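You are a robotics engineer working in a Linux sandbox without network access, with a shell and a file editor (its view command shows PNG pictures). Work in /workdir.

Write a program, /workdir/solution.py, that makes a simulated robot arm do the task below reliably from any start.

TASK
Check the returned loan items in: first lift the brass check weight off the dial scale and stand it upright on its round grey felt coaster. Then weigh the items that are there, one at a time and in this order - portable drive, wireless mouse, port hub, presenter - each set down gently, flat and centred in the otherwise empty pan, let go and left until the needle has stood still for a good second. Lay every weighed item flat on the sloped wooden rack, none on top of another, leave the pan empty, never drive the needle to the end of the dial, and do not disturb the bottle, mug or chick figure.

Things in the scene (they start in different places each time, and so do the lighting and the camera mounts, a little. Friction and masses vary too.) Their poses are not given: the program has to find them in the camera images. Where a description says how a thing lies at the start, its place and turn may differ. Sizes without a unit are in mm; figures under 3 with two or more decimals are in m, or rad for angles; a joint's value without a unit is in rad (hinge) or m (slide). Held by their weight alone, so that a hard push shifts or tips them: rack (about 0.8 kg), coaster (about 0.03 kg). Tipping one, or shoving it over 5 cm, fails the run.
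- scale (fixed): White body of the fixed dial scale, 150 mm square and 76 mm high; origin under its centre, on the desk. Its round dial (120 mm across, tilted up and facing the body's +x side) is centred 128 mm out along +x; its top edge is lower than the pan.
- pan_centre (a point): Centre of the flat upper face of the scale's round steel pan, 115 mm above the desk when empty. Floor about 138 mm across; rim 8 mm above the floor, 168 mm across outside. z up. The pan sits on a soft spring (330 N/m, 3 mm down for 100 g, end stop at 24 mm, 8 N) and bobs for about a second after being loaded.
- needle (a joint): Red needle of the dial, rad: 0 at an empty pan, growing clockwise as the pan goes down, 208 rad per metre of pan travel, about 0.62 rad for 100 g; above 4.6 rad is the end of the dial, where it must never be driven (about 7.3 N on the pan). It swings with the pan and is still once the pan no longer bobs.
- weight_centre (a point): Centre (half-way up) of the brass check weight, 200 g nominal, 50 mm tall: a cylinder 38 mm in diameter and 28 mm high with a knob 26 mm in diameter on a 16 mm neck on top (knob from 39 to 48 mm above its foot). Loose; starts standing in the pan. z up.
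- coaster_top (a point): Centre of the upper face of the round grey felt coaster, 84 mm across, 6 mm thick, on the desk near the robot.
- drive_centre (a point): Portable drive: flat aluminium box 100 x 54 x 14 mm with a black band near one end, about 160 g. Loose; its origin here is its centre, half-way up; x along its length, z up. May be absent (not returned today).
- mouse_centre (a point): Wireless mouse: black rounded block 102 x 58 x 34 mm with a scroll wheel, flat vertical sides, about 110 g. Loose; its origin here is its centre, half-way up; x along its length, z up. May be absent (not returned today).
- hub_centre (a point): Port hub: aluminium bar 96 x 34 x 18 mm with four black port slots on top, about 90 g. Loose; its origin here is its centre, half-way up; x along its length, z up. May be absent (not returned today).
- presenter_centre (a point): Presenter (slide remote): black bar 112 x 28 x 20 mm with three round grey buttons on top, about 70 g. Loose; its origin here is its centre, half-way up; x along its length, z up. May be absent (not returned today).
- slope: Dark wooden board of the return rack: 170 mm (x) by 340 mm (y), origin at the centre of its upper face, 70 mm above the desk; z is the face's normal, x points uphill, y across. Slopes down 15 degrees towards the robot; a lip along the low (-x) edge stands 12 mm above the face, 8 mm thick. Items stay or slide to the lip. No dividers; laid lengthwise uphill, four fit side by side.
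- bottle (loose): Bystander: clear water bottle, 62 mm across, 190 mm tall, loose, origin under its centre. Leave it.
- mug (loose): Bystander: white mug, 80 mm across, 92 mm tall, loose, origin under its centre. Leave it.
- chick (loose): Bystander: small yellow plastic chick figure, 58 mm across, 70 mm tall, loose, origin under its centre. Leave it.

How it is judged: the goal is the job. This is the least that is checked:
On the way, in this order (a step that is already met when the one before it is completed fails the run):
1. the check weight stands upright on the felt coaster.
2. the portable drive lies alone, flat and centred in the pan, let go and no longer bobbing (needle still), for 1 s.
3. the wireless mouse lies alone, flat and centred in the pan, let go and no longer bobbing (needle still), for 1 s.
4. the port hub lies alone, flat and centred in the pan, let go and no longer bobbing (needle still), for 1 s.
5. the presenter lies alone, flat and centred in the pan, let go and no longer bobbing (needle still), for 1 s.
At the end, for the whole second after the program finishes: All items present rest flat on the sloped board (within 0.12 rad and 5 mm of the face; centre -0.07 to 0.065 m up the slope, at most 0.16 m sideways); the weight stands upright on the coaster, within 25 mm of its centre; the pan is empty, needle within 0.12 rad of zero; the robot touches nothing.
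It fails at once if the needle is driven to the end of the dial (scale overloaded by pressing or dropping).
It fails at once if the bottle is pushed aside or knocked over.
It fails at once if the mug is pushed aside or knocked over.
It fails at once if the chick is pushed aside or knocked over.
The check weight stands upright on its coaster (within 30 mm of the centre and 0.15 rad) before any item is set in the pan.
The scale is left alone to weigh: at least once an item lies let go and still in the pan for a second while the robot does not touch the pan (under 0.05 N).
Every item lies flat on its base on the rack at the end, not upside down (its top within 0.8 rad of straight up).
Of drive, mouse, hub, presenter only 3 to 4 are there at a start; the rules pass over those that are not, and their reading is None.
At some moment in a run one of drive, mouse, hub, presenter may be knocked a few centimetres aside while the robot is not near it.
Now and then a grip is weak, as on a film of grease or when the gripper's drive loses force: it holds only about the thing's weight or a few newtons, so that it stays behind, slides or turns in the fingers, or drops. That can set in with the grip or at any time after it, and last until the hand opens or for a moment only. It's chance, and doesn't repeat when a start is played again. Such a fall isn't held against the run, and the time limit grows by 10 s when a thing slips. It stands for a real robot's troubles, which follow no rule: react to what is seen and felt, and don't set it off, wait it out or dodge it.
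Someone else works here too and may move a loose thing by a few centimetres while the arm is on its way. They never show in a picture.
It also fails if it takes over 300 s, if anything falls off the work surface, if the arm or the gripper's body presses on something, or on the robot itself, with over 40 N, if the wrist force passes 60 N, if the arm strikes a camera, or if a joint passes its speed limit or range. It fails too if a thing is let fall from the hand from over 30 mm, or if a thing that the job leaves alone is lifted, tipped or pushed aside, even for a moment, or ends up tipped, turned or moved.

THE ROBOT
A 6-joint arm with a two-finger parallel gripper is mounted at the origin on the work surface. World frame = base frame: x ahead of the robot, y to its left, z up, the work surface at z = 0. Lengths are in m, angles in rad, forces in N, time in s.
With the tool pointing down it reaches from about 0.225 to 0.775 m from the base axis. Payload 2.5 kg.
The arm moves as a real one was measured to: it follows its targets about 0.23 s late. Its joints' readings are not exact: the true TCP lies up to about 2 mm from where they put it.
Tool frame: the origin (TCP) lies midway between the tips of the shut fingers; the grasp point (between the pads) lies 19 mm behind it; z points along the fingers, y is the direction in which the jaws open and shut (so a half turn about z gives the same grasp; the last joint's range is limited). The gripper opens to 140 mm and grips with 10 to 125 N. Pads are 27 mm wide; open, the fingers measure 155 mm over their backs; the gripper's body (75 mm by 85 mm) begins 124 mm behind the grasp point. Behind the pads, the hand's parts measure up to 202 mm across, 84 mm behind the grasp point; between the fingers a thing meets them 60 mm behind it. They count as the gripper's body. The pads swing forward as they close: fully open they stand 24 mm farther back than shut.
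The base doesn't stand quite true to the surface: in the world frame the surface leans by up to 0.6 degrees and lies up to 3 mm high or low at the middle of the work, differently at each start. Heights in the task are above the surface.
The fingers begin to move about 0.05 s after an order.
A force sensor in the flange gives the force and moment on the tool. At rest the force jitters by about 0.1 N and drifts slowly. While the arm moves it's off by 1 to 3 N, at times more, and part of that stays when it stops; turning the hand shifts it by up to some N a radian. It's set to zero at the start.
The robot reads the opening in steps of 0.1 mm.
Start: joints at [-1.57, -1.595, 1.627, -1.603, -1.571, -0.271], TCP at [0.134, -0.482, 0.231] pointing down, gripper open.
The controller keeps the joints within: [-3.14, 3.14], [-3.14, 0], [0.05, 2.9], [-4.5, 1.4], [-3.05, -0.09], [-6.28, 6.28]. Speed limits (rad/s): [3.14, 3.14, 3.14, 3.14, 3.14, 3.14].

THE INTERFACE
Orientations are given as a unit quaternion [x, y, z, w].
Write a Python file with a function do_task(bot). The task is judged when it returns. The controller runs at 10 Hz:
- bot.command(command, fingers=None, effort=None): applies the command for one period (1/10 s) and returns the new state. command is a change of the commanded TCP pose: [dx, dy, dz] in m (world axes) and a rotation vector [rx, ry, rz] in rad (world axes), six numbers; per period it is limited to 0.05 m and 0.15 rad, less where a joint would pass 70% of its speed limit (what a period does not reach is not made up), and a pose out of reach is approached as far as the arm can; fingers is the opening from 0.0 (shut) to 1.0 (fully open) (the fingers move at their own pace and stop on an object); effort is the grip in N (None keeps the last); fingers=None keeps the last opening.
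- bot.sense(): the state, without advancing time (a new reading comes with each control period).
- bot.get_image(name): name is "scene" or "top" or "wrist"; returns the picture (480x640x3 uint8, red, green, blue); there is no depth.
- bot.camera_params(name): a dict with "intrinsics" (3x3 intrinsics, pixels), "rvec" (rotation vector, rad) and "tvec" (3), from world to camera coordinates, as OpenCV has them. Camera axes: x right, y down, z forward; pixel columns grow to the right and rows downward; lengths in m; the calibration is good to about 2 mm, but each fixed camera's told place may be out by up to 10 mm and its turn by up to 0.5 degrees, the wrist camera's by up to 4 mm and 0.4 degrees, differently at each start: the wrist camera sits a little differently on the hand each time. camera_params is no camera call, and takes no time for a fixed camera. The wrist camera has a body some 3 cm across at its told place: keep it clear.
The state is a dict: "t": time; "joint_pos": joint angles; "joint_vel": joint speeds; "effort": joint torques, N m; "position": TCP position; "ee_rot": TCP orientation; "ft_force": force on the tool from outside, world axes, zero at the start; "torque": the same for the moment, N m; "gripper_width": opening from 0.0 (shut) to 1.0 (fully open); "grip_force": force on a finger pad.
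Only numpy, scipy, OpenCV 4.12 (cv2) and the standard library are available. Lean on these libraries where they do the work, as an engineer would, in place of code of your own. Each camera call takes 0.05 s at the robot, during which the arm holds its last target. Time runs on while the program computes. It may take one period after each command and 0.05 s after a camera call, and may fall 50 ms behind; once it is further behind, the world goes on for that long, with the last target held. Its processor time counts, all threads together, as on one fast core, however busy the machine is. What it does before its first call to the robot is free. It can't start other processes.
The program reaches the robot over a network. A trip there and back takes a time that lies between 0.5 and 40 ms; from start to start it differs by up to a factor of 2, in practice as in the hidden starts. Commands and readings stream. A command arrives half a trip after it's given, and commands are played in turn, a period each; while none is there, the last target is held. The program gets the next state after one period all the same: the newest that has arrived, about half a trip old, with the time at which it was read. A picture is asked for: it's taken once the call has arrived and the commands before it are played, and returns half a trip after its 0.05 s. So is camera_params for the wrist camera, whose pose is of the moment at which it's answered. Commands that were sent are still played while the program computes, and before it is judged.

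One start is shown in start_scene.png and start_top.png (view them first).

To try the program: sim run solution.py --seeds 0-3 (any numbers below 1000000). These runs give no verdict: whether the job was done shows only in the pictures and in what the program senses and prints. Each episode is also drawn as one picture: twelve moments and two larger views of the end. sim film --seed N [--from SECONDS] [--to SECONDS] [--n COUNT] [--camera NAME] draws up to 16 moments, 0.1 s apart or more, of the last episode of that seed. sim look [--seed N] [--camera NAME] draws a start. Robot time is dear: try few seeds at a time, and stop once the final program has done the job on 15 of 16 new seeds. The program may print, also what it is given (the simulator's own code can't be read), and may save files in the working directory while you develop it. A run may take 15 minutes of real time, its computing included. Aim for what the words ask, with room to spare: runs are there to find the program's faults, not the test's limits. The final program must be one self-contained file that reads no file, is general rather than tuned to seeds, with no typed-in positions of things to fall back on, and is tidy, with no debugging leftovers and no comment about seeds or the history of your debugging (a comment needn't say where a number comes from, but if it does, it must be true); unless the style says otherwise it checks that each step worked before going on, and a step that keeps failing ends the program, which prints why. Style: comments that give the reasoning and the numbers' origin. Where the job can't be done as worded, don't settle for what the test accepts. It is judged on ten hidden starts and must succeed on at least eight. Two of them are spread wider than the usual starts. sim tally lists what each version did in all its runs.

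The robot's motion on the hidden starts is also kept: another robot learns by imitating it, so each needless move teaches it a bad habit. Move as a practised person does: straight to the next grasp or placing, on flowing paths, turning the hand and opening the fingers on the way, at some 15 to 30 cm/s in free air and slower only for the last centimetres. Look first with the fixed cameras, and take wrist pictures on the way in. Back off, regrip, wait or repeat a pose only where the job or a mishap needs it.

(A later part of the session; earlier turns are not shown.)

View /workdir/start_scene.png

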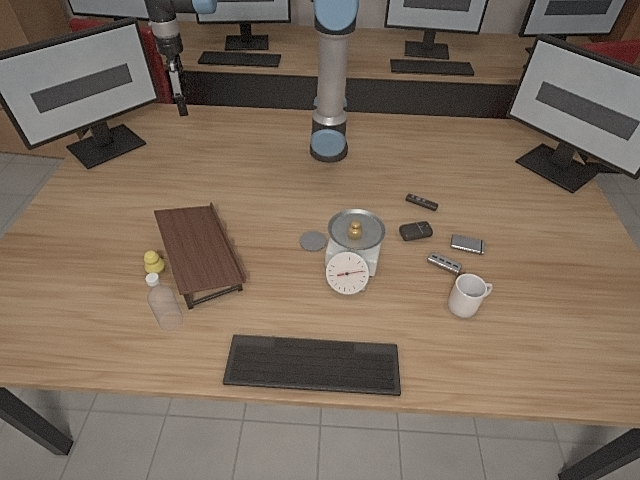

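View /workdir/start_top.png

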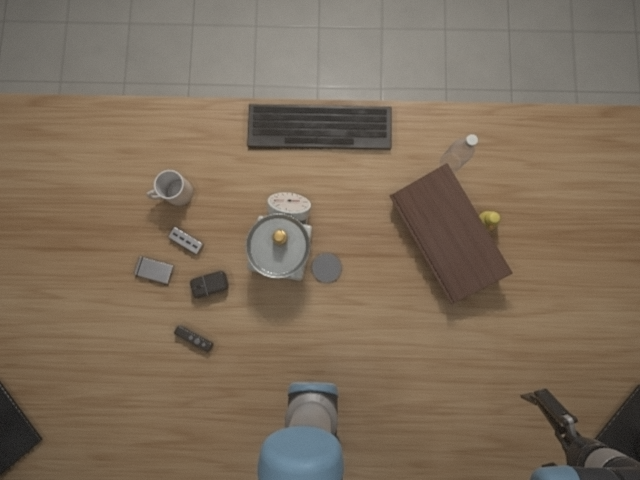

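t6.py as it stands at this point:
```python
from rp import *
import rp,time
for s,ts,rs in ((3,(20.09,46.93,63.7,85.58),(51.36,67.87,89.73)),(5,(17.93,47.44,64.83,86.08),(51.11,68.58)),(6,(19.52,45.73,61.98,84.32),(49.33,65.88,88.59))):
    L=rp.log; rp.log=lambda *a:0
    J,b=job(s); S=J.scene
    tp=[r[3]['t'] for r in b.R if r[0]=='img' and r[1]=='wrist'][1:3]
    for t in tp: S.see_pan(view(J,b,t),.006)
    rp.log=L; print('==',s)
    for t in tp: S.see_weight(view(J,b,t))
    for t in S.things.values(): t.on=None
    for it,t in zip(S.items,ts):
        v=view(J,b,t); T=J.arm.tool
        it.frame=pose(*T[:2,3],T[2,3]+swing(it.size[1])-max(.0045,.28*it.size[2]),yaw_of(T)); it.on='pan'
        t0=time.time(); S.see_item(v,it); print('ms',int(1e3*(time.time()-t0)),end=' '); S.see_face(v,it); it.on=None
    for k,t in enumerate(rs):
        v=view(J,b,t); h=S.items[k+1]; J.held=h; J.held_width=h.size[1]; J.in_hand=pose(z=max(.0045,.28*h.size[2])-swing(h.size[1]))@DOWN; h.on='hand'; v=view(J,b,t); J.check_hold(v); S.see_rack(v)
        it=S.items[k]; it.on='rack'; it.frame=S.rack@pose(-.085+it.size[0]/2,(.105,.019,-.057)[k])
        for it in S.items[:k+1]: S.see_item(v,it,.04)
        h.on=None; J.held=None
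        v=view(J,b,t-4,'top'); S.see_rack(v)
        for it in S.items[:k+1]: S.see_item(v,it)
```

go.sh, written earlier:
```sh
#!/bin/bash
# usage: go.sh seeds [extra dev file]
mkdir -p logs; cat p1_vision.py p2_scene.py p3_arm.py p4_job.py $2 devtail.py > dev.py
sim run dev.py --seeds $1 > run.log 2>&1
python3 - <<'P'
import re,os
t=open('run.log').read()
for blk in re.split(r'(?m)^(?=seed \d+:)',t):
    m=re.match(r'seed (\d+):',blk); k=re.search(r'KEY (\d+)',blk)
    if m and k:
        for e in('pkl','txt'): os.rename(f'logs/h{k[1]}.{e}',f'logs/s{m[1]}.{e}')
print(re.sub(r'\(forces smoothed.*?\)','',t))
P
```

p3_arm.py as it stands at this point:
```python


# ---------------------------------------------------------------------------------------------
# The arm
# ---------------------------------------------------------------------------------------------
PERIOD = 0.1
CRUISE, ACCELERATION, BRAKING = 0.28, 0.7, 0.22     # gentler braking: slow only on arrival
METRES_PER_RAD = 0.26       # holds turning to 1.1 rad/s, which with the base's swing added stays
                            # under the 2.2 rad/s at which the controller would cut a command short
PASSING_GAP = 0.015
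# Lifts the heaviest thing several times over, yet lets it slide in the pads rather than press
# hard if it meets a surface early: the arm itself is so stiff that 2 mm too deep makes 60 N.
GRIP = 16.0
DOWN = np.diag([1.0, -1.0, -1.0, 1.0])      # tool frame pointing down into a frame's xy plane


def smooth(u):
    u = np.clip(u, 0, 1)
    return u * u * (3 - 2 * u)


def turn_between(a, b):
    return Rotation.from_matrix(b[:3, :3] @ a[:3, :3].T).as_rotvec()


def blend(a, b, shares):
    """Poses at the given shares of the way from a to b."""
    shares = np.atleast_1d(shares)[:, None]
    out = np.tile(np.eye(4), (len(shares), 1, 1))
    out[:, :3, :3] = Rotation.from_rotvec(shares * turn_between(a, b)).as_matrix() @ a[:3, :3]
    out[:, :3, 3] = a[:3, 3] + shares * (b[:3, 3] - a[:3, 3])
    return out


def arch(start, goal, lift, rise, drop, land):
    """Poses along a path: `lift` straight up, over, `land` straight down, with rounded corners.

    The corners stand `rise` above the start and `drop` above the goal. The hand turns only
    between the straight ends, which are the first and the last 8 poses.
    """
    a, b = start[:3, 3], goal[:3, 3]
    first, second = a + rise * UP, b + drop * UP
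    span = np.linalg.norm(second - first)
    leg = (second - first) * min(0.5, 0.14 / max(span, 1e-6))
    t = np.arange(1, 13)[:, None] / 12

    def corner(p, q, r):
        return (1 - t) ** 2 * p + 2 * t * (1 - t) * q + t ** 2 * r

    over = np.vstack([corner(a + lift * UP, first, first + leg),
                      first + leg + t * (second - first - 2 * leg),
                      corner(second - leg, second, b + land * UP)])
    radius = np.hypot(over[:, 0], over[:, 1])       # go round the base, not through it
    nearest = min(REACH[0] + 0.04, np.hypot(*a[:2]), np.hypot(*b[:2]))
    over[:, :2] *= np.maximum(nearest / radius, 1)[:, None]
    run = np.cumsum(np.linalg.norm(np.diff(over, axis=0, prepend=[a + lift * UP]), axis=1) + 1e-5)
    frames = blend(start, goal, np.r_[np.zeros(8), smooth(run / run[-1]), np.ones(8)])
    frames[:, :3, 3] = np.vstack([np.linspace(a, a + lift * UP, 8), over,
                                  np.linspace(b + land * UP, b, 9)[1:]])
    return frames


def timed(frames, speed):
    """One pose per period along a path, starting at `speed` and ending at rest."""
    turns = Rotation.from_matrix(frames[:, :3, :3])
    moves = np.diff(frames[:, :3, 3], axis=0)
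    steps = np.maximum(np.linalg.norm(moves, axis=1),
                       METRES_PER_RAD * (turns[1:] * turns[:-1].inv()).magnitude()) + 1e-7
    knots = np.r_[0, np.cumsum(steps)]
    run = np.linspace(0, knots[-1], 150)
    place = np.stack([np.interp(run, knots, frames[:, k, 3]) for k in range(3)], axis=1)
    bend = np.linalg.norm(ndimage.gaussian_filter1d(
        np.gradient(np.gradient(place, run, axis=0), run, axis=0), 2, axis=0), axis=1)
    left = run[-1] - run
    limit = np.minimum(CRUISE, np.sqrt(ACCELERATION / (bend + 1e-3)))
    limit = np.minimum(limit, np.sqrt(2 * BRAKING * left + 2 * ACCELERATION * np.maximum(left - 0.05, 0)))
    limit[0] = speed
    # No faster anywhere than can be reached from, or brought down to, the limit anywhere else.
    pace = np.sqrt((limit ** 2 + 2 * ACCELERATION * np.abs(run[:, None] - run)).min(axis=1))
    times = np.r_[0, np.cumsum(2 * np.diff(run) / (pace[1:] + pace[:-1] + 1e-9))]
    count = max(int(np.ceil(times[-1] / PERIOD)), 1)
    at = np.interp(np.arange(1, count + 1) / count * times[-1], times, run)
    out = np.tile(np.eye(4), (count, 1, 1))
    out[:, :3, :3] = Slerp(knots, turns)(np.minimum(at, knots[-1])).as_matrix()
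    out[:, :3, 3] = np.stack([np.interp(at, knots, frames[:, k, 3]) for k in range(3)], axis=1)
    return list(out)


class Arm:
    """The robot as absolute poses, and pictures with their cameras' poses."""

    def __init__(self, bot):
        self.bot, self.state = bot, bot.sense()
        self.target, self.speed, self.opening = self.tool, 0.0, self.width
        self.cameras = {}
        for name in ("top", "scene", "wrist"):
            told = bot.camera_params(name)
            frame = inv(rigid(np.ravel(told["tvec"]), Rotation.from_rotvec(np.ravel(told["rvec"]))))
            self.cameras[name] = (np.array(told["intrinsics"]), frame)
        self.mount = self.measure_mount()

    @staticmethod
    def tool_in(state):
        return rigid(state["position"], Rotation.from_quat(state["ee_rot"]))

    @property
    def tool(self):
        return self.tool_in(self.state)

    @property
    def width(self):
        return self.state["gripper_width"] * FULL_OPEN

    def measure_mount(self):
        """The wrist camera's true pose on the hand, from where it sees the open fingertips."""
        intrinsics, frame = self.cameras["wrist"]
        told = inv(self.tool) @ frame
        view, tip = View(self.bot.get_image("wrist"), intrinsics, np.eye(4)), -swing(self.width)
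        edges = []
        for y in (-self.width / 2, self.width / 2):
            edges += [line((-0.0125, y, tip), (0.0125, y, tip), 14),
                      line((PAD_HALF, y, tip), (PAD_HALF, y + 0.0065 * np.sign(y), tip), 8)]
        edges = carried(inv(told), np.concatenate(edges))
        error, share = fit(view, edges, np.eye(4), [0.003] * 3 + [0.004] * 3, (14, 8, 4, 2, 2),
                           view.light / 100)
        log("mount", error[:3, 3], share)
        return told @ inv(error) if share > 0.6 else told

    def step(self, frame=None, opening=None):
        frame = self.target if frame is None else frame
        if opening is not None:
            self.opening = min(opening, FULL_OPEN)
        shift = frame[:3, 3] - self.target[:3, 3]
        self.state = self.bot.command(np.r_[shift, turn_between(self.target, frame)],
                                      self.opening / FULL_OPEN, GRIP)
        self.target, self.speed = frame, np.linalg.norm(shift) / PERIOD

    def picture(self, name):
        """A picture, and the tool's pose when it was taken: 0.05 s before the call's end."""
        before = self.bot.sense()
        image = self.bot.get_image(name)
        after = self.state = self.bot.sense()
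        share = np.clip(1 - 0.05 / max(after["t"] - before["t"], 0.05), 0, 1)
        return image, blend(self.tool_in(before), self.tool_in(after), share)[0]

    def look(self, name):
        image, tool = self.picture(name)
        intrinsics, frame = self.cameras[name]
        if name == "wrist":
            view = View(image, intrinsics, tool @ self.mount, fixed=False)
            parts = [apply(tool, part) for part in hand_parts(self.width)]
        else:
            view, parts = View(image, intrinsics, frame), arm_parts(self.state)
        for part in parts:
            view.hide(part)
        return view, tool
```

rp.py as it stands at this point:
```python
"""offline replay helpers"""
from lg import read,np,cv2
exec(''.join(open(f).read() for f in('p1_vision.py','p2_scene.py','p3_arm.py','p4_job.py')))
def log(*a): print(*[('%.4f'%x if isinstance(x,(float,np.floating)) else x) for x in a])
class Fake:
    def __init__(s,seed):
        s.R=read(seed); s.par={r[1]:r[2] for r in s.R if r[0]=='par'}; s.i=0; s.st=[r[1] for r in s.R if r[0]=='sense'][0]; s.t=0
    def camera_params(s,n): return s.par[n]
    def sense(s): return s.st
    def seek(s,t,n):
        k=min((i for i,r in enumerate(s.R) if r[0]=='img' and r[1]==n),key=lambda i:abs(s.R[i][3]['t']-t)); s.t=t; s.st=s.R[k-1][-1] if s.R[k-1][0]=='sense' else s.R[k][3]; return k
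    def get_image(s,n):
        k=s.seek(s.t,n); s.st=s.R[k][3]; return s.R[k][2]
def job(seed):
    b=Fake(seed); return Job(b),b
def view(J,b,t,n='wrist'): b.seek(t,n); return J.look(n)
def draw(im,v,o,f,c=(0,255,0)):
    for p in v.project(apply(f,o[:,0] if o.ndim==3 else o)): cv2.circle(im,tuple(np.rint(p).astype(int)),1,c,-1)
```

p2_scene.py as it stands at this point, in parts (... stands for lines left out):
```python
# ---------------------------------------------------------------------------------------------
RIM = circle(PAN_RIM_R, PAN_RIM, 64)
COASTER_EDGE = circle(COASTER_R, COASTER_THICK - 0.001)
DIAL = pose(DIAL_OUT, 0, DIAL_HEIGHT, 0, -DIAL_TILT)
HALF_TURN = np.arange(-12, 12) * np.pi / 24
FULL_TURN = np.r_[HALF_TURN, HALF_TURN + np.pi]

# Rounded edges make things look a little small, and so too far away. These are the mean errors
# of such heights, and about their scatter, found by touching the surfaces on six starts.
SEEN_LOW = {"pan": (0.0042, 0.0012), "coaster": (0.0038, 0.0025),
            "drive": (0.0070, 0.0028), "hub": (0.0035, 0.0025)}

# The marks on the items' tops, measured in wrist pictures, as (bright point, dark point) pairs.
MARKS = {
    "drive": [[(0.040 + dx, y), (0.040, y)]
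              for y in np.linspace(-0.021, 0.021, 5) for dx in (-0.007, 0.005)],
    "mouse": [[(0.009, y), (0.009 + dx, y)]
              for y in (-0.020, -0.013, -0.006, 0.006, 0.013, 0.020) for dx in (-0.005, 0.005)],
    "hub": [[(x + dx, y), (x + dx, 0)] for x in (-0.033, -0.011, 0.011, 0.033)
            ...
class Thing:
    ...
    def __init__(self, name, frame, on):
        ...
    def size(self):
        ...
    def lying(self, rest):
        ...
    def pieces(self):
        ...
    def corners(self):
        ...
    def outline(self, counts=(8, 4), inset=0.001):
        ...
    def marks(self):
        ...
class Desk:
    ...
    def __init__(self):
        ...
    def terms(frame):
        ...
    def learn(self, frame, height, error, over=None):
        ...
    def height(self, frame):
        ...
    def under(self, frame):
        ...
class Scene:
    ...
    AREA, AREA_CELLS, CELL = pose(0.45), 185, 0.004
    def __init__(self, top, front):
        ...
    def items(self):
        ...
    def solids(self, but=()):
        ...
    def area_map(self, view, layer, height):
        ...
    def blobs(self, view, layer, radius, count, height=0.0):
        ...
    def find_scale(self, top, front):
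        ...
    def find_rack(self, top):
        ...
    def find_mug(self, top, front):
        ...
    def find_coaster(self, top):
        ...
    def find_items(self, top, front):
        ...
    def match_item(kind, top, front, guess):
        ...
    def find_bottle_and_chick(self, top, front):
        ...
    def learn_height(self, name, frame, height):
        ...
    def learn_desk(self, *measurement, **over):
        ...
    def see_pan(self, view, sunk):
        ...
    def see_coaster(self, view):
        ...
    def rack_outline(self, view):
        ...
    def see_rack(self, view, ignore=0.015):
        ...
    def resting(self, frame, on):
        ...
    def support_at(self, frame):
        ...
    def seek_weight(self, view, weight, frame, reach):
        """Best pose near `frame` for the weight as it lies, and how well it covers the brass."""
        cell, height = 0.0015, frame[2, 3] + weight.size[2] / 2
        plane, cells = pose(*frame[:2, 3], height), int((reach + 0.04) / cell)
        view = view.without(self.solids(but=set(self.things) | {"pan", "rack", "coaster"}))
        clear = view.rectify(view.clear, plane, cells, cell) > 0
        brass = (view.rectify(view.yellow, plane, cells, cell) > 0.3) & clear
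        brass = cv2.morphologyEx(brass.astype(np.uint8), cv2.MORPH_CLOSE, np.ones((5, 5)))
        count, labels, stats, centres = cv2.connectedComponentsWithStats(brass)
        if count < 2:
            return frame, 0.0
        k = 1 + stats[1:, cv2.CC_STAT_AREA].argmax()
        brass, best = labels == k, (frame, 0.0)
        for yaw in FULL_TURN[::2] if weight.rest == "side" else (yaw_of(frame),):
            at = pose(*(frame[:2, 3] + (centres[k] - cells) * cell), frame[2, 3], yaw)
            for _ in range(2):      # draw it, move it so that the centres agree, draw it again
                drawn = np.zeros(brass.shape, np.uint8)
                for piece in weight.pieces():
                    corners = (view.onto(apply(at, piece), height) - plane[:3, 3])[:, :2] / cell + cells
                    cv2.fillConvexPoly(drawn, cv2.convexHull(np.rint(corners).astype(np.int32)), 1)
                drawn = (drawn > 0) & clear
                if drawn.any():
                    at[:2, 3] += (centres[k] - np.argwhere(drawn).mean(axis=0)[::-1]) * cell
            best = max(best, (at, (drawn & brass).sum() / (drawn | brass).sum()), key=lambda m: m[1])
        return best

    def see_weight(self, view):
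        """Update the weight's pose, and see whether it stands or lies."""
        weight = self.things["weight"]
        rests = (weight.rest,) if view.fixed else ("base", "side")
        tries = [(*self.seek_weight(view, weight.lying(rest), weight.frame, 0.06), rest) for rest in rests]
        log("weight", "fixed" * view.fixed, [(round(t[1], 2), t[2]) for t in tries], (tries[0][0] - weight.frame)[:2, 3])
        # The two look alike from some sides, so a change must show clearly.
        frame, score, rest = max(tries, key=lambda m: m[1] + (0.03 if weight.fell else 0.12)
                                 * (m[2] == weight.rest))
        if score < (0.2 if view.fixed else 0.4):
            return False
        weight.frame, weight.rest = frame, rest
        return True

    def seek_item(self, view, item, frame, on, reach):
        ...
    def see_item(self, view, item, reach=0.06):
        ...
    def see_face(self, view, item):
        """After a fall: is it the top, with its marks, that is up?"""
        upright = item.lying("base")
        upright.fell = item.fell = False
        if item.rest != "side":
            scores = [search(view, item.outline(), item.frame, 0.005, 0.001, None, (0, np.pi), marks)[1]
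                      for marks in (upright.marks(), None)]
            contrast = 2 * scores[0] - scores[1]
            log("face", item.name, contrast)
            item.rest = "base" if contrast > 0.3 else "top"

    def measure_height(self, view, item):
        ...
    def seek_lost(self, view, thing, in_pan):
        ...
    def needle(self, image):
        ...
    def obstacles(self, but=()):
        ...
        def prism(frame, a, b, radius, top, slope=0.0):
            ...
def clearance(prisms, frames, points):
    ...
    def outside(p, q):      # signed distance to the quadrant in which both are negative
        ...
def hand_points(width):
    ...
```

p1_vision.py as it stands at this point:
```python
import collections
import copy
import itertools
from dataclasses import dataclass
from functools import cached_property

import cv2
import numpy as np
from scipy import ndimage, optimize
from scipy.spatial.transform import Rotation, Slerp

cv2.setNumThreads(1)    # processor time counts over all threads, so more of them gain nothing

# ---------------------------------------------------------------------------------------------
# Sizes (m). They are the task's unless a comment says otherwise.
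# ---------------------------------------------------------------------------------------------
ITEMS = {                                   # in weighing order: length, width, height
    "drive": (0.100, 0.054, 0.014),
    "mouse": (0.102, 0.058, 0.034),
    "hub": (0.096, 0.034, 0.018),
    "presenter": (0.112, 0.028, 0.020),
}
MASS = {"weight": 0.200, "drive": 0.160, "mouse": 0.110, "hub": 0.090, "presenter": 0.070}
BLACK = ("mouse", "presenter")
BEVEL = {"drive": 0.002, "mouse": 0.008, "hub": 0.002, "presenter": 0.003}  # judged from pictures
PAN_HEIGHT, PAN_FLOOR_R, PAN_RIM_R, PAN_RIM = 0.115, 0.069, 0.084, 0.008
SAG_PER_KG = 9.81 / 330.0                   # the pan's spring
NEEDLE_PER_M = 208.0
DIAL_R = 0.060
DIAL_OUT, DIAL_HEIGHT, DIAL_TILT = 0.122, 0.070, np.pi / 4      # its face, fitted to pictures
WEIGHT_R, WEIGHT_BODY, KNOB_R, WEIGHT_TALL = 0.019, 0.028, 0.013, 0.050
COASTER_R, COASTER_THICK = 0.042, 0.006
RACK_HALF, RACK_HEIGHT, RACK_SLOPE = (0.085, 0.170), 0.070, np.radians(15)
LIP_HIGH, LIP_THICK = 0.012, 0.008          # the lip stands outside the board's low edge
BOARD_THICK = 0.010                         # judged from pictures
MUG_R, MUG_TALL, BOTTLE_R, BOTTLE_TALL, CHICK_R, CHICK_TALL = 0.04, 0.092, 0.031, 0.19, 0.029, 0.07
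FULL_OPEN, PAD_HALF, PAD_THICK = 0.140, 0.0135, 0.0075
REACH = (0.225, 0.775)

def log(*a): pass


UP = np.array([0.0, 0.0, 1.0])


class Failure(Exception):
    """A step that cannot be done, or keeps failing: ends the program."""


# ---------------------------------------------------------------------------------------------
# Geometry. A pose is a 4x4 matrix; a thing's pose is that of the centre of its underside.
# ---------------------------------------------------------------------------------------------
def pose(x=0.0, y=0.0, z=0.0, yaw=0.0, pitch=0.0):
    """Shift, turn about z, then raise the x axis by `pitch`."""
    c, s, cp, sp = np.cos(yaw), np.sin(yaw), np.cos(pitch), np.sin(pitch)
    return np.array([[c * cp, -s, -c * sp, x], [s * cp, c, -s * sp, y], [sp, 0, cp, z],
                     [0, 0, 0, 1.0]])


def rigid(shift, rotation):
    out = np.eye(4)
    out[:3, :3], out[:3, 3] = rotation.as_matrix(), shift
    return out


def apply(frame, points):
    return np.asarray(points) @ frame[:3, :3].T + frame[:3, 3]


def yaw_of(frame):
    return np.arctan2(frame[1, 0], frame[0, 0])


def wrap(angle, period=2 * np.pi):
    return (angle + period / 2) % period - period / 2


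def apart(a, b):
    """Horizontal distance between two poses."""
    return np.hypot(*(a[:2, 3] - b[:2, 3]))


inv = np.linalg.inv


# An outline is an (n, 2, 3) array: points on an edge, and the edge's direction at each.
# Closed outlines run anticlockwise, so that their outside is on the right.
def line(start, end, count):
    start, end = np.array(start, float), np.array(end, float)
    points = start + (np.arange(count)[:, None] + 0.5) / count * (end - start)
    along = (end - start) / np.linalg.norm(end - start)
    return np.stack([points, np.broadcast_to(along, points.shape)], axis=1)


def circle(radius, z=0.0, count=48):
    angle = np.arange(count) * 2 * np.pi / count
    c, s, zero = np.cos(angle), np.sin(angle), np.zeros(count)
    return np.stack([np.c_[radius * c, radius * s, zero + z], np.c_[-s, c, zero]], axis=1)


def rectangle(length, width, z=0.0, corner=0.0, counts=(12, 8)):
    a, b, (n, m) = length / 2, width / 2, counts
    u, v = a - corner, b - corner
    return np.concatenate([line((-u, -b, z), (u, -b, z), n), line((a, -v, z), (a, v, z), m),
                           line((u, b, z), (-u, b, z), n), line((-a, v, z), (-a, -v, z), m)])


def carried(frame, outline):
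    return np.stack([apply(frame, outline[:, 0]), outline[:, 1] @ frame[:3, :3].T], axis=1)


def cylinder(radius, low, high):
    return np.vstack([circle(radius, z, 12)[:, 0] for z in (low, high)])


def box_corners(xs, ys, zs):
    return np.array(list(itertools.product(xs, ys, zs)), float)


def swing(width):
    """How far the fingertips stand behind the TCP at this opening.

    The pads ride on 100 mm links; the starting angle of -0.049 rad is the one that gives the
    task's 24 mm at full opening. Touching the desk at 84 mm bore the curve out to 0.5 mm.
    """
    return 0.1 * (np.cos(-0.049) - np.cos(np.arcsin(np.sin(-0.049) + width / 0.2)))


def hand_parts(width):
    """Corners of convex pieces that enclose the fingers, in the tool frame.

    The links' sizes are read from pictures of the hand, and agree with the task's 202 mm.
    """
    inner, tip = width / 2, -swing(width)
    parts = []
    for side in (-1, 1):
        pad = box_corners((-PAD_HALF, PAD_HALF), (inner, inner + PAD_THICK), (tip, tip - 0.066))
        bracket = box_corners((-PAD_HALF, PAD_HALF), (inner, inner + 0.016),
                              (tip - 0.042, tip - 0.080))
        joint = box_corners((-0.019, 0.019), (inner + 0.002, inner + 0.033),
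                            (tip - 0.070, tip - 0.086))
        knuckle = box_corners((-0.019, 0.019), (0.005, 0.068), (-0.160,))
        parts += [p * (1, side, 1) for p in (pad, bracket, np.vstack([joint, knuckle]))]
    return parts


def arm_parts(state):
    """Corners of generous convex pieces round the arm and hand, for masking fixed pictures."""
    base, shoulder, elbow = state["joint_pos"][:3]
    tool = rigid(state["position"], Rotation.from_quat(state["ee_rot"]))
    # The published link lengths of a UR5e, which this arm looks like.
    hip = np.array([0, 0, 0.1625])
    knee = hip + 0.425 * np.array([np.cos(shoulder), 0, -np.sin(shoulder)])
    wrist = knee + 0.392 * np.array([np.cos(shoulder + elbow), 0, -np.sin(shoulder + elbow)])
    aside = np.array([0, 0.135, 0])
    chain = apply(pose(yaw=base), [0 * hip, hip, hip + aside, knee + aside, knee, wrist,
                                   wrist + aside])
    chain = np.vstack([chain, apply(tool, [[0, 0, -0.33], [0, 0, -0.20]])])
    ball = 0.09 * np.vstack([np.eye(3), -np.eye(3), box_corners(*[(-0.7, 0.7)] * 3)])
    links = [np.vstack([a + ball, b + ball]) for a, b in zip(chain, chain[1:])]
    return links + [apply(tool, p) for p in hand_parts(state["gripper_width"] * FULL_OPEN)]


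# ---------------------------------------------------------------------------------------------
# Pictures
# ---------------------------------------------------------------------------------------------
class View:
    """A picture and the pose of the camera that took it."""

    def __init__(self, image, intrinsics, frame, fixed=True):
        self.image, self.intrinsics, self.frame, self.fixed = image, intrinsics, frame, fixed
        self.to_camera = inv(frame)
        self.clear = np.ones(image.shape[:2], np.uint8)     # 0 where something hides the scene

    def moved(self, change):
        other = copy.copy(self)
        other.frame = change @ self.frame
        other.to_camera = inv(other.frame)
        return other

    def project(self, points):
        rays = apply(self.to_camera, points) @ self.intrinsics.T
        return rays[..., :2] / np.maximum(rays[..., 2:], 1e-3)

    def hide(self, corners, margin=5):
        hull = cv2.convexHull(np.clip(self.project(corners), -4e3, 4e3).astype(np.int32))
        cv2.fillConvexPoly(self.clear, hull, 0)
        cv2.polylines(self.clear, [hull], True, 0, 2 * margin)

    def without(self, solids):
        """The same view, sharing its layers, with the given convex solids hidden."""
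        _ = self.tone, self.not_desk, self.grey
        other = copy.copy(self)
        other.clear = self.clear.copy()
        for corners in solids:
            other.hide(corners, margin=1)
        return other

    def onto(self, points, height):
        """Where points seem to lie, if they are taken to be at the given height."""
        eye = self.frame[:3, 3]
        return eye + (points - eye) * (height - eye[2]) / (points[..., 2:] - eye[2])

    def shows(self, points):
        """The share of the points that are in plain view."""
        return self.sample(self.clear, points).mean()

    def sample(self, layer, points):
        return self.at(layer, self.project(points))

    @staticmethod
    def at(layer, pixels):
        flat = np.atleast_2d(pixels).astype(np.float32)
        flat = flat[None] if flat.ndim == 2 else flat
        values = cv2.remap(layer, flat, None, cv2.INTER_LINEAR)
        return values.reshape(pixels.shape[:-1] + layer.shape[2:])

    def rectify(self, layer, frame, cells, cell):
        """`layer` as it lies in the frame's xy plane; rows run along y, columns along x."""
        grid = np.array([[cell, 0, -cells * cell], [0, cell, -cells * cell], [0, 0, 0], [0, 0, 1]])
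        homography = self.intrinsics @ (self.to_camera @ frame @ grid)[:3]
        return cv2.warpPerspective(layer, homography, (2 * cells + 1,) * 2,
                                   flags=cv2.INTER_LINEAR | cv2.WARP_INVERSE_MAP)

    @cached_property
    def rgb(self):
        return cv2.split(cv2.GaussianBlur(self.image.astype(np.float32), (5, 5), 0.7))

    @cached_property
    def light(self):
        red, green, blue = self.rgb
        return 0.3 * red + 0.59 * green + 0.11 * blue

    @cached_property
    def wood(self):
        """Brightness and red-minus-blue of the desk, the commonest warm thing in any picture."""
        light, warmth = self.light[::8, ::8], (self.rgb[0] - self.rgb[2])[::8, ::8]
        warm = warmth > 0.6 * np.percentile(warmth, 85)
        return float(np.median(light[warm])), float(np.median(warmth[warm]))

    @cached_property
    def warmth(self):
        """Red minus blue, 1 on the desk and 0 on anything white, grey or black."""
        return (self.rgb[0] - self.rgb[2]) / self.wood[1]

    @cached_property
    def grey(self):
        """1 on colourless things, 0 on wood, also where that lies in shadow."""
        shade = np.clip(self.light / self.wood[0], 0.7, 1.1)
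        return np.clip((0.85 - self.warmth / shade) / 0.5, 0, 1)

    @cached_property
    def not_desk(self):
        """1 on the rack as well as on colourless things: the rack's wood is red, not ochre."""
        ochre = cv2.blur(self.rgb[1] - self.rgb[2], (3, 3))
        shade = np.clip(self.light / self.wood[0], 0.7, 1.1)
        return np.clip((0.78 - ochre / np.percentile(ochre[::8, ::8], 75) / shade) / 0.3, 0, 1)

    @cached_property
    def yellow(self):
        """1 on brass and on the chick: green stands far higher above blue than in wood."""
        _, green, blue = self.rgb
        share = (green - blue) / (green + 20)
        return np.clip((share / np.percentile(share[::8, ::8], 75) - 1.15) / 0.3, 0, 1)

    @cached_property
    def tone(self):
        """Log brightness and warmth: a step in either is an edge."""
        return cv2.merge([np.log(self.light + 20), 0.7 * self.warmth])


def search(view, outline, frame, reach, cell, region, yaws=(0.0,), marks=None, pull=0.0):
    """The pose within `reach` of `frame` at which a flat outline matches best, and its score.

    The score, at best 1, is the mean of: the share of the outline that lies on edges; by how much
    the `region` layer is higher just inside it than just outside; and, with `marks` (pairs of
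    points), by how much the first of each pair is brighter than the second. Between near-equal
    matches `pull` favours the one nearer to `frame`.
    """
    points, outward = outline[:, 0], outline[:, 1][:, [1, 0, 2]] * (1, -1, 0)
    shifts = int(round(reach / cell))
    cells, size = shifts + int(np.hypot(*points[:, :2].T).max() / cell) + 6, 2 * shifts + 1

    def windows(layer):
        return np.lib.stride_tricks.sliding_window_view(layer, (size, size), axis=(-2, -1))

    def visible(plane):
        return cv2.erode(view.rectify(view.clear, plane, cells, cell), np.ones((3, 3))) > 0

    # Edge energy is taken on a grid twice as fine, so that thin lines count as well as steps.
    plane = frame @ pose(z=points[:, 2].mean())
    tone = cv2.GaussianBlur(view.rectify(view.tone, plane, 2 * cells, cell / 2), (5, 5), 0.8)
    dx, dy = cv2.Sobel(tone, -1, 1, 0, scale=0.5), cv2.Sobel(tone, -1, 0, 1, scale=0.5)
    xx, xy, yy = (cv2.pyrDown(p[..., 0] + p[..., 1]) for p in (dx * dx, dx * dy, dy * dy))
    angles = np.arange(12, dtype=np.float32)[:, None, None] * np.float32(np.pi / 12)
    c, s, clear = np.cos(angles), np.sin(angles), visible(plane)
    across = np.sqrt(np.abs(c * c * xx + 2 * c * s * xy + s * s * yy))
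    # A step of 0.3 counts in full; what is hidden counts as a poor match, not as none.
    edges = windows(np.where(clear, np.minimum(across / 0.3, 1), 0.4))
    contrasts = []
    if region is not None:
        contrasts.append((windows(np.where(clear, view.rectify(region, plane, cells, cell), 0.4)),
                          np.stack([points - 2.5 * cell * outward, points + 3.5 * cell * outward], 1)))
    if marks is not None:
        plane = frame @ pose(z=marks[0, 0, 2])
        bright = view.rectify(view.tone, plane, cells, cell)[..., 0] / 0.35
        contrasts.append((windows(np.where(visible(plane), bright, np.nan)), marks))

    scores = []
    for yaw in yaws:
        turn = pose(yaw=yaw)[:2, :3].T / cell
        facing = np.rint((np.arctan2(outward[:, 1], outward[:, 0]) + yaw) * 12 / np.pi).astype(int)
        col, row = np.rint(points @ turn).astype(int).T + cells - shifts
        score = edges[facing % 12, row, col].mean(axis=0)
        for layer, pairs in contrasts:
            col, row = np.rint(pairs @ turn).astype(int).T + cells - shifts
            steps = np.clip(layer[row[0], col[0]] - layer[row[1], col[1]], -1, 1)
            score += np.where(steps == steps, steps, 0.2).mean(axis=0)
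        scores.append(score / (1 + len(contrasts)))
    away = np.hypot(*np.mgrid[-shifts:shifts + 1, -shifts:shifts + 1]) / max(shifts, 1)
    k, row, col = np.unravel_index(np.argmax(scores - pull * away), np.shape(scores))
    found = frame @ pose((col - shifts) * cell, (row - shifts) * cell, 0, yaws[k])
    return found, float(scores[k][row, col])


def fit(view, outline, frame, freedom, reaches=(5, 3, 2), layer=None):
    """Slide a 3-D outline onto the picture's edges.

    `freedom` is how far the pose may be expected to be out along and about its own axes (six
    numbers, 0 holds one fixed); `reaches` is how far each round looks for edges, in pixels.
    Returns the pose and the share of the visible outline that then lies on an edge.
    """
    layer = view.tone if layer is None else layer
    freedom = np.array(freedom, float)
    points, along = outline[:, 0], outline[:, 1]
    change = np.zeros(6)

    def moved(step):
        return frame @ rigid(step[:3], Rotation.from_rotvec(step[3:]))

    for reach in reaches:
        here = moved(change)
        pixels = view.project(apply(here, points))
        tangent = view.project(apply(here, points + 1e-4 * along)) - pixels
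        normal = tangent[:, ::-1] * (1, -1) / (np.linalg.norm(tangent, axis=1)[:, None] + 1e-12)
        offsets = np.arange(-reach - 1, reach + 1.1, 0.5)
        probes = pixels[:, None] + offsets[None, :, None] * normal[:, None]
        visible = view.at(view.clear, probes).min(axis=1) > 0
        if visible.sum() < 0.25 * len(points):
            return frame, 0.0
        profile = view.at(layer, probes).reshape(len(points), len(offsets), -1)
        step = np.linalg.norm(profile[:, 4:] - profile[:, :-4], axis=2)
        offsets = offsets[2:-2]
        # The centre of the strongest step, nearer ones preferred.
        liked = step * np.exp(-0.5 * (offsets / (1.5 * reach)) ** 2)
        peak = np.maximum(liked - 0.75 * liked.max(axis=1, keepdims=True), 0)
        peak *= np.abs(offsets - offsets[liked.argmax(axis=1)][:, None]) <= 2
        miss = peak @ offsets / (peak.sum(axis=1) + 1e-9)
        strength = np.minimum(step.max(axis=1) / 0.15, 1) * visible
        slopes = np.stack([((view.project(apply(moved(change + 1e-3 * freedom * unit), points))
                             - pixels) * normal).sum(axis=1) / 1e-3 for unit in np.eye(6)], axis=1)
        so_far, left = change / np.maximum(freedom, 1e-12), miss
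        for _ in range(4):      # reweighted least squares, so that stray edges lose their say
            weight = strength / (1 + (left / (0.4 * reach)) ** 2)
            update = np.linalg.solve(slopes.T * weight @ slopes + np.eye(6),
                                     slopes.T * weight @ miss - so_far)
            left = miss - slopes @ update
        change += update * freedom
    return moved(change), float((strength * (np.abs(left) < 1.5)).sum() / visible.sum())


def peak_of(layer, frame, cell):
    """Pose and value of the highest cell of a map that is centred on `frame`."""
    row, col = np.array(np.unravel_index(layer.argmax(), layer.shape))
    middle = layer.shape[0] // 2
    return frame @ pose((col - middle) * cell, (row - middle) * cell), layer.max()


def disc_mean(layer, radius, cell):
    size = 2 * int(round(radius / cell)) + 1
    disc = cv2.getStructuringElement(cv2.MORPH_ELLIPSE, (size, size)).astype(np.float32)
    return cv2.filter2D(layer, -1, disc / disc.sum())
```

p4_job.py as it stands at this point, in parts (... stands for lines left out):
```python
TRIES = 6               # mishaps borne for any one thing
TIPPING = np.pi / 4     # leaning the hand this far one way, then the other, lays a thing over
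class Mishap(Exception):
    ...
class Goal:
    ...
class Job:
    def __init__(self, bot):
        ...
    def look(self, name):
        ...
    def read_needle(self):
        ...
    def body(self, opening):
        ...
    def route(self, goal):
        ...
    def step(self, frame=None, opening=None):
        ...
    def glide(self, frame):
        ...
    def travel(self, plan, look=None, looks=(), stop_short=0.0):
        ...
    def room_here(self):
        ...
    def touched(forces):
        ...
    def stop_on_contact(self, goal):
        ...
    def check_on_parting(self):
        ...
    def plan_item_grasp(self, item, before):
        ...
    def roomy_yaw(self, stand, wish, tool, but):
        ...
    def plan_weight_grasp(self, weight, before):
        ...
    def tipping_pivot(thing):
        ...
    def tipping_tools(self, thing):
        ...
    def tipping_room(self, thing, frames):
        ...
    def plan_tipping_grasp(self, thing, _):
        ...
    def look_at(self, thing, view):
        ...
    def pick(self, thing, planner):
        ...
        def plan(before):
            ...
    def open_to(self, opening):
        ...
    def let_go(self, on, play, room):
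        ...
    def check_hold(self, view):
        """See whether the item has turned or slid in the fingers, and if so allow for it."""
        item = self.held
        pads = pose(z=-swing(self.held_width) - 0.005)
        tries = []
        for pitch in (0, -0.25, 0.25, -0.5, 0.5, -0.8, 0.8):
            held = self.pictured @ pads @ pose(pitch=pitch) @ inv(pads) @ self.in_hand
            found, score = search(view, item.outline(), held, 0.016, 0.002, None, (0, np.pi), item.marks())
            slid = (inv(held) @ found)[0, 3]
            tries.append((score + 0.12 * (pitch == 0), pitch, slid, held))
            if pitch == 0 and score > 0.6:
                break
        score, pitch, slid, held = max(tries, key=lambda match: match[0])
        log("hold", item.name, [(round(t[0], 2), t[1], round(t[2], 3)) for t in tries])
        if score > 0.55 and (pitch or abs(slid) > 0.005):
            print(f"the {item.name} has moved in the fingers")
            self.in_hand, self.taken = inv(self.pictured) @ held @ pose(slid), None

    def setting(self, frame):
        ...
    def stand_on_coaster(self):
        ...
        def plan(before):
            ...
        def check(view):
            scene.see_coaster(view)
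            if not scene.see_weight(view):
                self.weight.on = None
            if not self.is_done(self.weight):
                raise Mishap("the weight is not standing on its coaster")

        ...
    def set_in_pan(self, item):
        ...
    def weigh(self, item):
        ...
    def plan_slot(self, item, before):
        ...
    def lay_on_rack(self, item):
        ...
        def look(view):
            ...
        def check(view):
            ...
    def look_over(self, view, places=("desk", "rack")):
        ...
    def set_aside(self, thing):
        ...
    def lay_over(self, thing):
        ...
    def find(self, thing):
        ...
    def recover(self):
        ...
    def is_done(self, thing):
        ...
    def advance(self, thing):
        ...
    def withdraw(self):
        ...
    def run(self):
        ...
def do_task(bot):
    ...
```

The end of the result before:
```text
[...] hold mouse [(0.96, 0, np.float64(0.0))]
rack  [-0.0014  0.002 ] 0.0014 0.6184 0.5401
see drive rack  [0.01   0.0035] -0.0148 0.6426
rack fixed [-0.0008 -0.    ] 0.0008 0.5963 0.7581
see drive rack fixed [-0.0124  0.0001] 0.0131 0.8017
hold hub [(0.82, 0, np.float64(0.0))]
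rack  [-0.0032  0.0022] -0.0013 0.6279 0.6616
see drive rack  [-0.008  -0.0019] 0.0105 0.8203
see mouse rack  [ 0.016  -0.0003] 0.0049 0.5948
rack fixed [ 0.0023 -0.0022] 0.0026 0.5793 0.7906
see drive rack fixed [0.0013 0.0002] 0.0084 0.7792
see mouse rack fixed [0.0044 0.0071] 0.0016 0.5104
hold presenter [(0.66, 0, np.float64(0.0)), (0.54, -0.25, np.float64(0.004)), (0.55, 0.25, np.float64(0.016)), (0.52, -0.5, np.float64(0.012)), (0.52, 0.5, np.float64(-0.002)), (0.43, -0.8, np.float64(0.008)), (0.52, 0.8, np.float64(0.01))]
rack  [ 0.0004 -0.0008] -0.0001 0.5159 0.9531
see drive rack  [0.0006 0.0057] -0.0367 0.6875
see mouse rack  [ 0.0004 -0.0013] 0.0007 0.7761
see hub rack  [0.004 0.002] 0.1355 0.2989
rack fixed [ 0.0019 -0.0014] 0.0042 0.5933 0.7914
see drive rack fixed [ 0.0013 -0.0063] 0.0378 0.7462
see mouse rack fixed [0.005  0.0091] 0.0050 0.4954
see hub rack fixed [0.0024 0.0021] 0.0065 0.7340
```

```bash
cd /workdir; cat > t6.py <<'E'
from rp import *
import rp,time
rp.log=lambda *a:0
rows=[];ws=[]
for s,t,z in ((5,51.11,.0685),(6,65.88,.073)):
    J,b=job(s); S=J.scene
    tp=[r[3]['t'] for r in b.R if r[0]=='img' and r[1]=='wrist'][1:3]
    for tt in tp:
        v=view(J,b,tt); S.see_pan(v,.006); S.see_weight(v); w=S.things['weight']; im=v.image.copy(); y=np.dstack([v.yellow*255]*3).astype('u1'); draw(y,v,w.corners(),w.frame); c=v.project(w.frame[:3,3]).astype(int)
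        ws+=[cv2.resize(a[c[1]-50:c[1]+60,c[0]-55:c[0]+55],(240,240)) for a in (im,y)]
    S.rack[2,3]=z; v=view(J,b,t); S.see_rack(v); S.see_rack(v)
    im=v.image.copy(); draw(im,v,S.rack_outline(v),S.rack); print(apply(inv(S.rack),v.frame[:3,3]))
    rows.append(cv2.resize(im[0:320],None,fx=3,fy=3,interpolation=cv2.INTER_CUBIC)[:, :1920])
cv2.imwrite('pics/o.png',np.vstack(rows+[np.hstack(ws)])[...,::-1])
E
python3 t6.py
```

View /workdir/pics/o.png

```text
[ 0.0158 -0.0013  0.319 ]
[ 0.0371 -0.0383  0.298 ]
```

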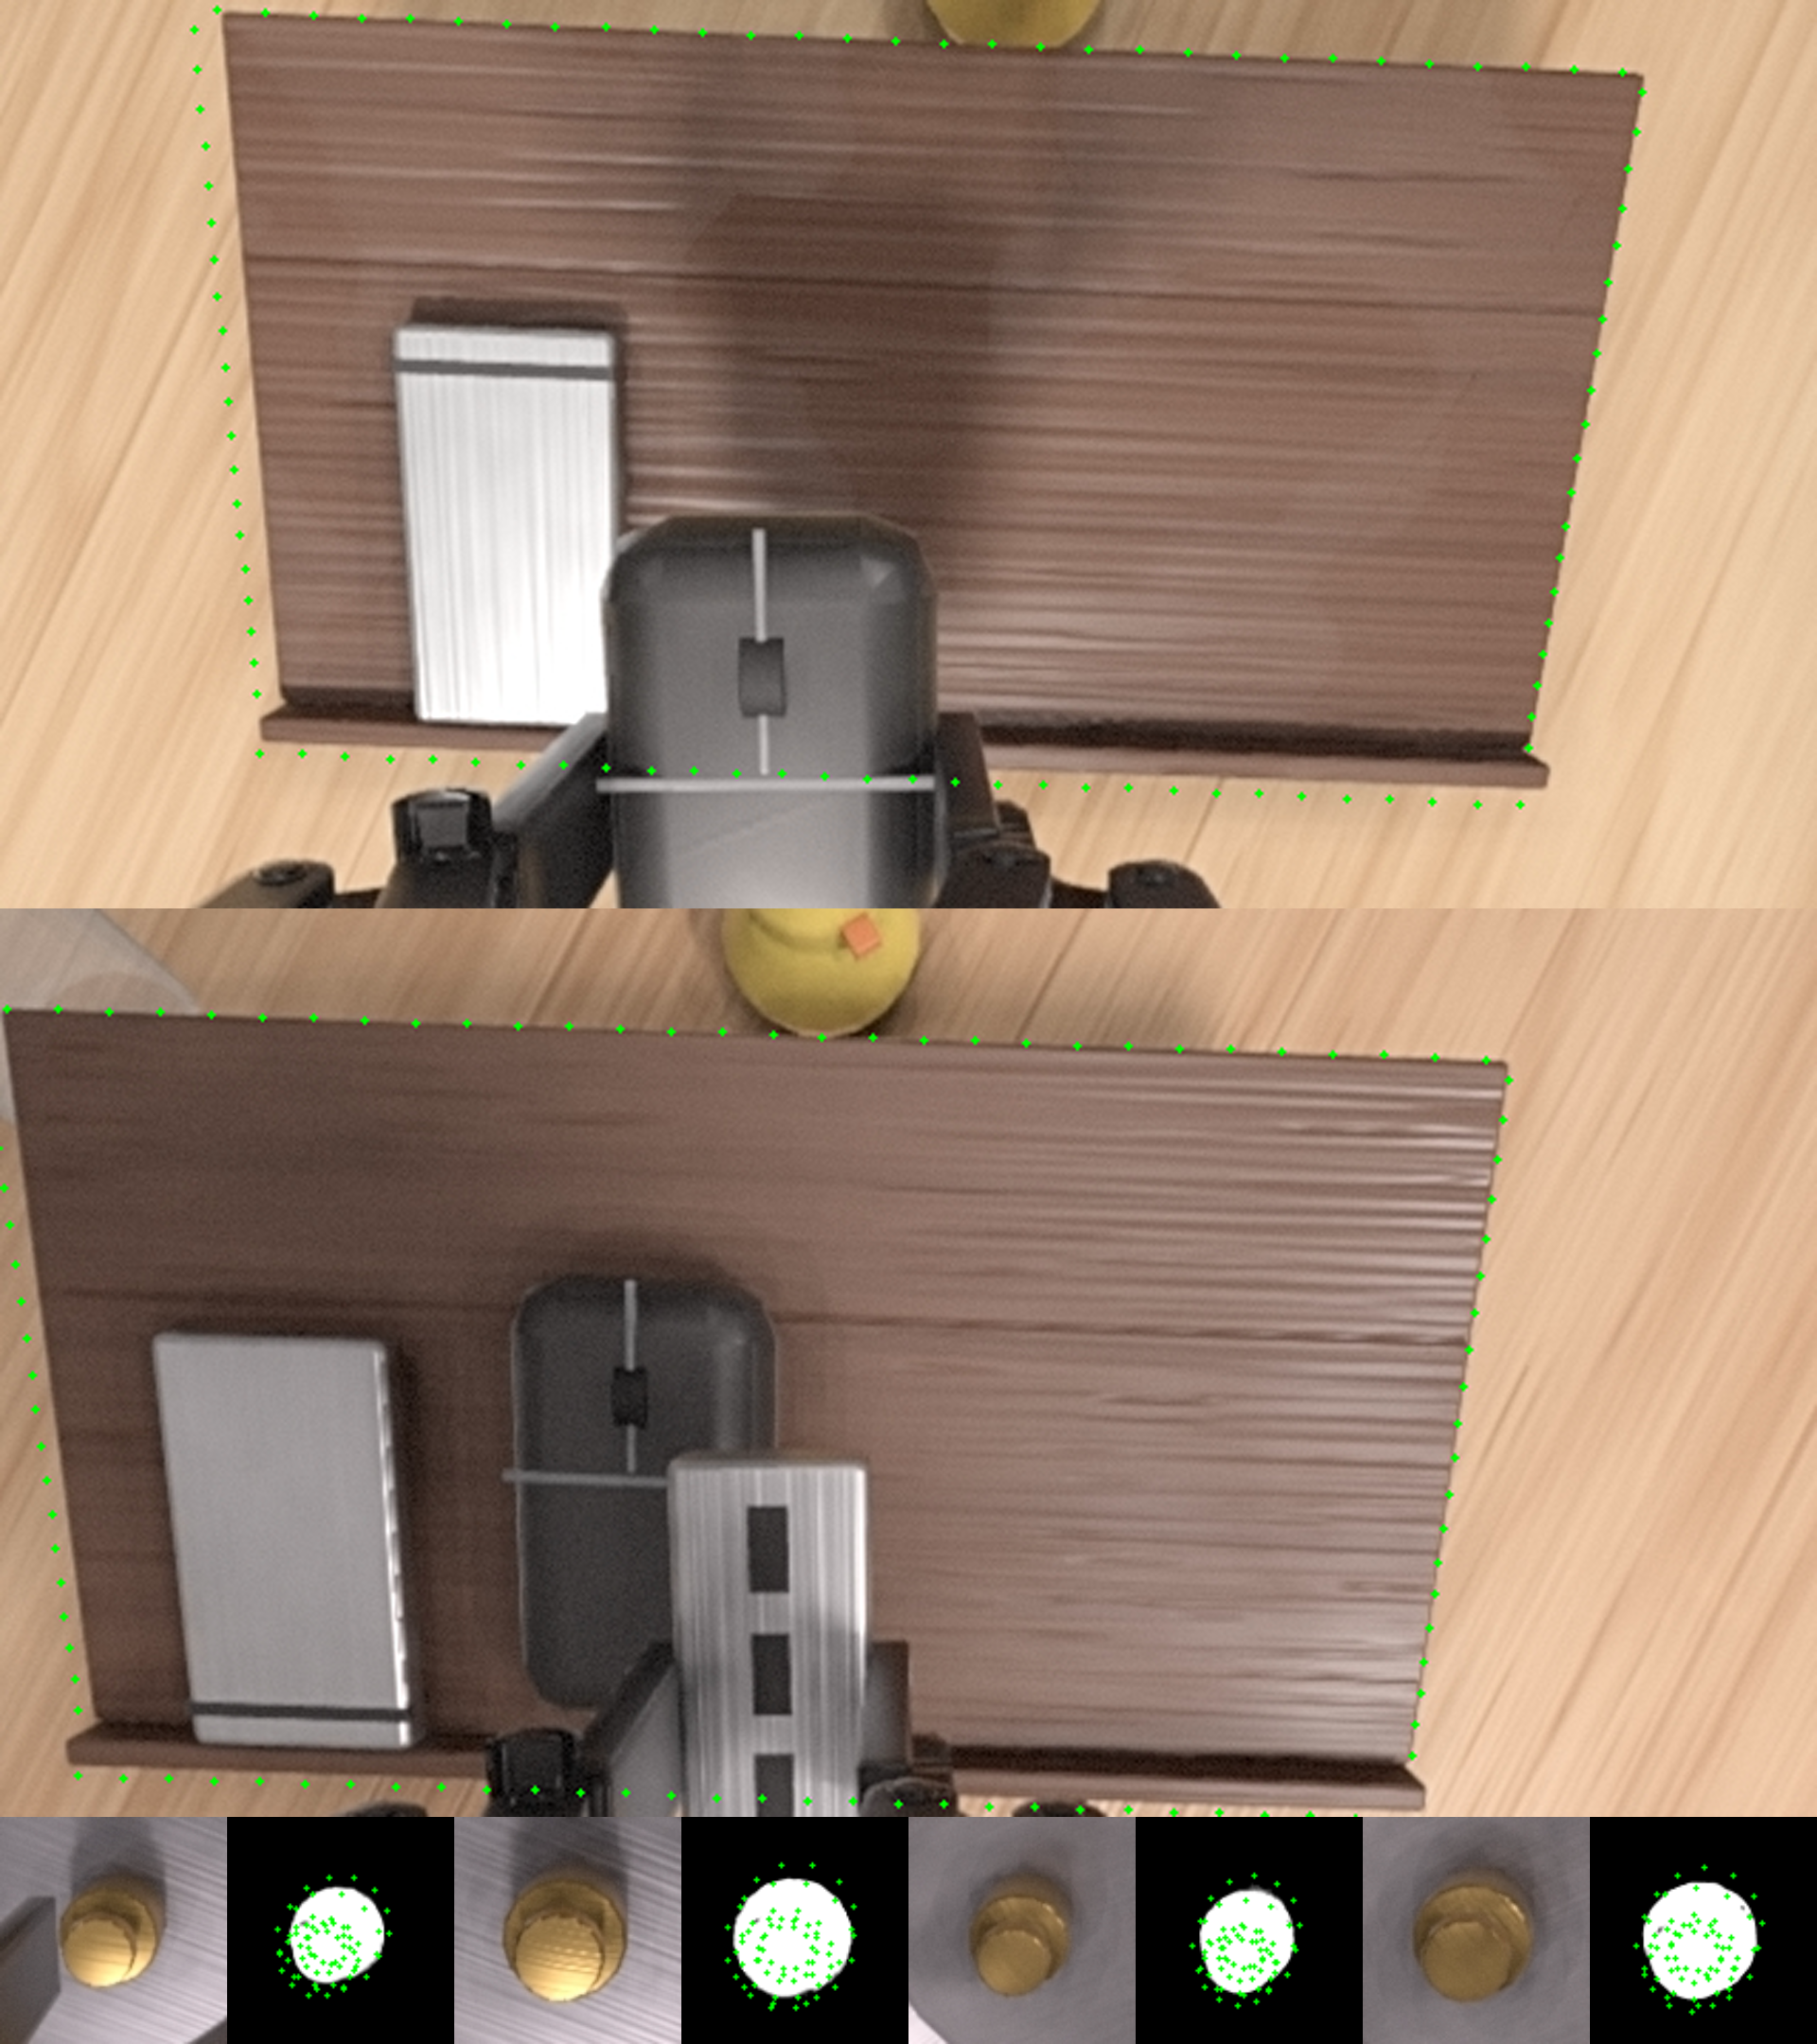

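```bash
cd /workdir; python3 - <<'E'
t=open('p3_arm.py').read()
t=t.replace("        return told @ inv(error) if share > 0.6 else told","""        if share < 0.6:
            raise Failure("the wrist camera does not show the fingertips")
        # This alone puts the camera 4 mm too far forward, as touching the pan it had measured showed.
        return pose(z=-0.004) @ told @ inv(error)""")
open('p3_arm.py','w').write(t)
t=open('p2_scene.py').read()
i=t.index("# Rounded edges"); j=t.index("# The marks on")
t=t[:i]+'''# How much too low a height comes out when judged by a thing's size in a wrist picture, and about
# its scatter: found by touching the surfaces afterwards. The drive's bevel makes it look small.
SEEN_LOW = {"pan": (0.0, 0.0012), "coaster": (0.0, 0.0025), "drive": (0.003, 0.0028),
            "hub": (0.0, 0.0025)}

'''+t[j:]
t=t.replace("                drawn = (drawn > 0) & clear\n","                drawn = (cv2.erode(drawn, np.ones((3, 3))) > 0) & clear     # its rim mirrors, dully\n")
t=t.replace('''rests = (weight.rest,) if view.fixed else ("base", "side")''','''rests = ("base", "side") if weight.fell and not view.fixed else (weight.rest,)''').replace('''m[1] + (0.03 if weight.fell else 0.12)
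                                 * (m[2] == weight.rest))''','''m[1] + 0.05 * (m[2] == weight.rest))''')
open('p2_scene.py','w').write(t)
t=open('p1_vision.py').read()
t=t.replace('''    away = np.hypot(*np.mgrid[-shifts:shifts + 1, -shifts:shifts + 1]) / max(shifts, 1)
    k, row, col = np.unravel_index(np.argmax(scores - pull * away), np.shape(scores))''','''    away = np.mgrid[-shifts:shifts + 1, -shifts:shifts + 1][::-1].T / max(shifts, 1)
    cost = np.linalg.norm(away * pull, axis=2).T
    k, row, col = np.unravel_index(np.argmax(scores - cost), np.shape(scores))''').replace("matches `pull` favours the one nearer to `frame`.","matches `pull` (one number, or one each for x and y) favours the one nearer to `frame`.")
open('p1_vision.py','w').write(t)
t=open('p4_job.py').read()
t=t.replace("(0, np.pi), item.marks())\n","(0, np.pi),\n                                  item.marks(), pull=(0.08, 0.8))     # the pads fix it sideways\n")
t=t.replace('''            scene.see_coaster(view)
            if not scene.see_weight(view):
                self.weight.on = None
''','''            scene.see_coaster(view)
            if not scene.see_weight(view) or apart(self.weight.frame, goal.tool) > 0.008:
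                self.weight.on, self.weight.fell = None, True
''')
open('p4_job.py','w').write(t)
E
cat > t7.py <<'E'
exec(open('t6.py').read().replace("rp.log=lambda *a:0",""))
E
python3 t7.py | grep -v survey; ./go.sh 1,2,4,8
```

```text
mount [ 0.0016 -0.0019 -0.0005] 1.0000
weight fixed [(np.float64(0.71), 'base')] [-0.0097  0.0092]
rack fixed [ 0.0004 -0.0021] -0.0193 0.8564 0.9635
cap 0.2501
pan [ 0.5198 -0.0012  0.1101] 0.6046 0.5125
height pan 0.0011 0.0000
weight  [(np.float64(0.85), 'base')] [ 0.0007 -0.0007]
pan [ 0.5184 -0.0023  0.1104] 0.6328 0.6258
height pan 0.0014 0.0009
weight  [(np.float64(0.88), 'base')] [-0.0011 -0.0006]
rack  [0.0049 0.0011] 0.0002 0.6659 0.6639
rack  [0.     0.0001] 0.0001 0.6600 0.6992
[0.0147 0.0024 0.3233]
mount [ 0.0017  0.002  -0.0042] 1.0000
weight fixed [(np.float64(0.44), 'base')] [ 0.008  -0.0052]
rack fixed [0.0088 0.0012] -0.0178 0.7752 0.8569
cap 0.2566
pan [ 0.5561 -0.0045  0.1121] 0.5426 0.6735
height pan 0.0031 0.0000
weight  [(np.float64(0.85), 'base')] [0.0048 0.0015]
pan [ 0.5557 -0.0046  0.1124] 0.6423 0.7372
height pan 0.0034 0.0026
weight  [(np.float64(0.87), 'base')] [-0.0002 -0.0008]
rack  [-0.0024  0.0005] -0.0025 0.6501 0.9480
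rack  [0. 0.] 0.0001 0.6451 0.9620
[ 0.0366 -0.0368  0.3022]
seed 1: ran (51.14 s, 0.79 s of it while the program computed)
  peaks : {'wrist_N': 9.23, 'joint_speed': 0.29}; upsets: ['hub knocked at 44.2 s']
  printed:
    KEY 17538087
    mouse: 108 g
    hub: 86 g
    presenter: 87 g
    All items are weighed and on the rack.
seed 2: ran (59.98 s, 0.91 s of it while the program computed)
  peaks : {'wrist_N': 7.84, 'joint_speed': 0.2}; upsets: ['coaster was moved 19 mm at 6.0 s']
  printed:
    KEY 18068101
    the mouse is not lying in the pan as it should (633 g)
    the needle does not answer as it should
    the needle does not answer as it should
    the mouse is not lying in the pan as it should (633 g)
    the mouse is not lying in the pan as it should (633 g)
    the mouse is not lying in the pan as it should (633 g)
    the needle does not answer as it should
    Stopped: it keeps going wrong: the needle does not answer as it should.
seed 4: ran (65.48 s, 1.62 s of it while the program computed)
  peaks : {'wrist_N': 8.21, 'joint_speed': 0.42}
  printed:
    KEY 17751156
    drive: 158 g
    mouse: 126 g
    hub: 78 g
    presenter: 89 g
    All items are weighed and on the rack.
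seed 8: ran (53.87 s, 1.34 s of it while the program computed)
  peaks : {'wrist_N': 21.89, 'joint_speed': 0.24}; upsets: ['coaster was moved 16 mm at 6.2 s', 'presenter knocked at 17.2 s']
  printed:
    KEY 18168154
    drive: 144 g
    hub: 97 g
    the presenter is not where it was
    presenter: 83 g
    All items are weighed and on the rack.
seed 1 drawn, picture: /workdir/pics/film_35_1.png
seed 2 drawn, picture: /workdir/pics/film_35_2.png
seed 4 drawn, picture: /workdir/pics/film_35_4.png
seed 8 drawn, picture: /workdir/pics/film_35_8.png
4 run
```

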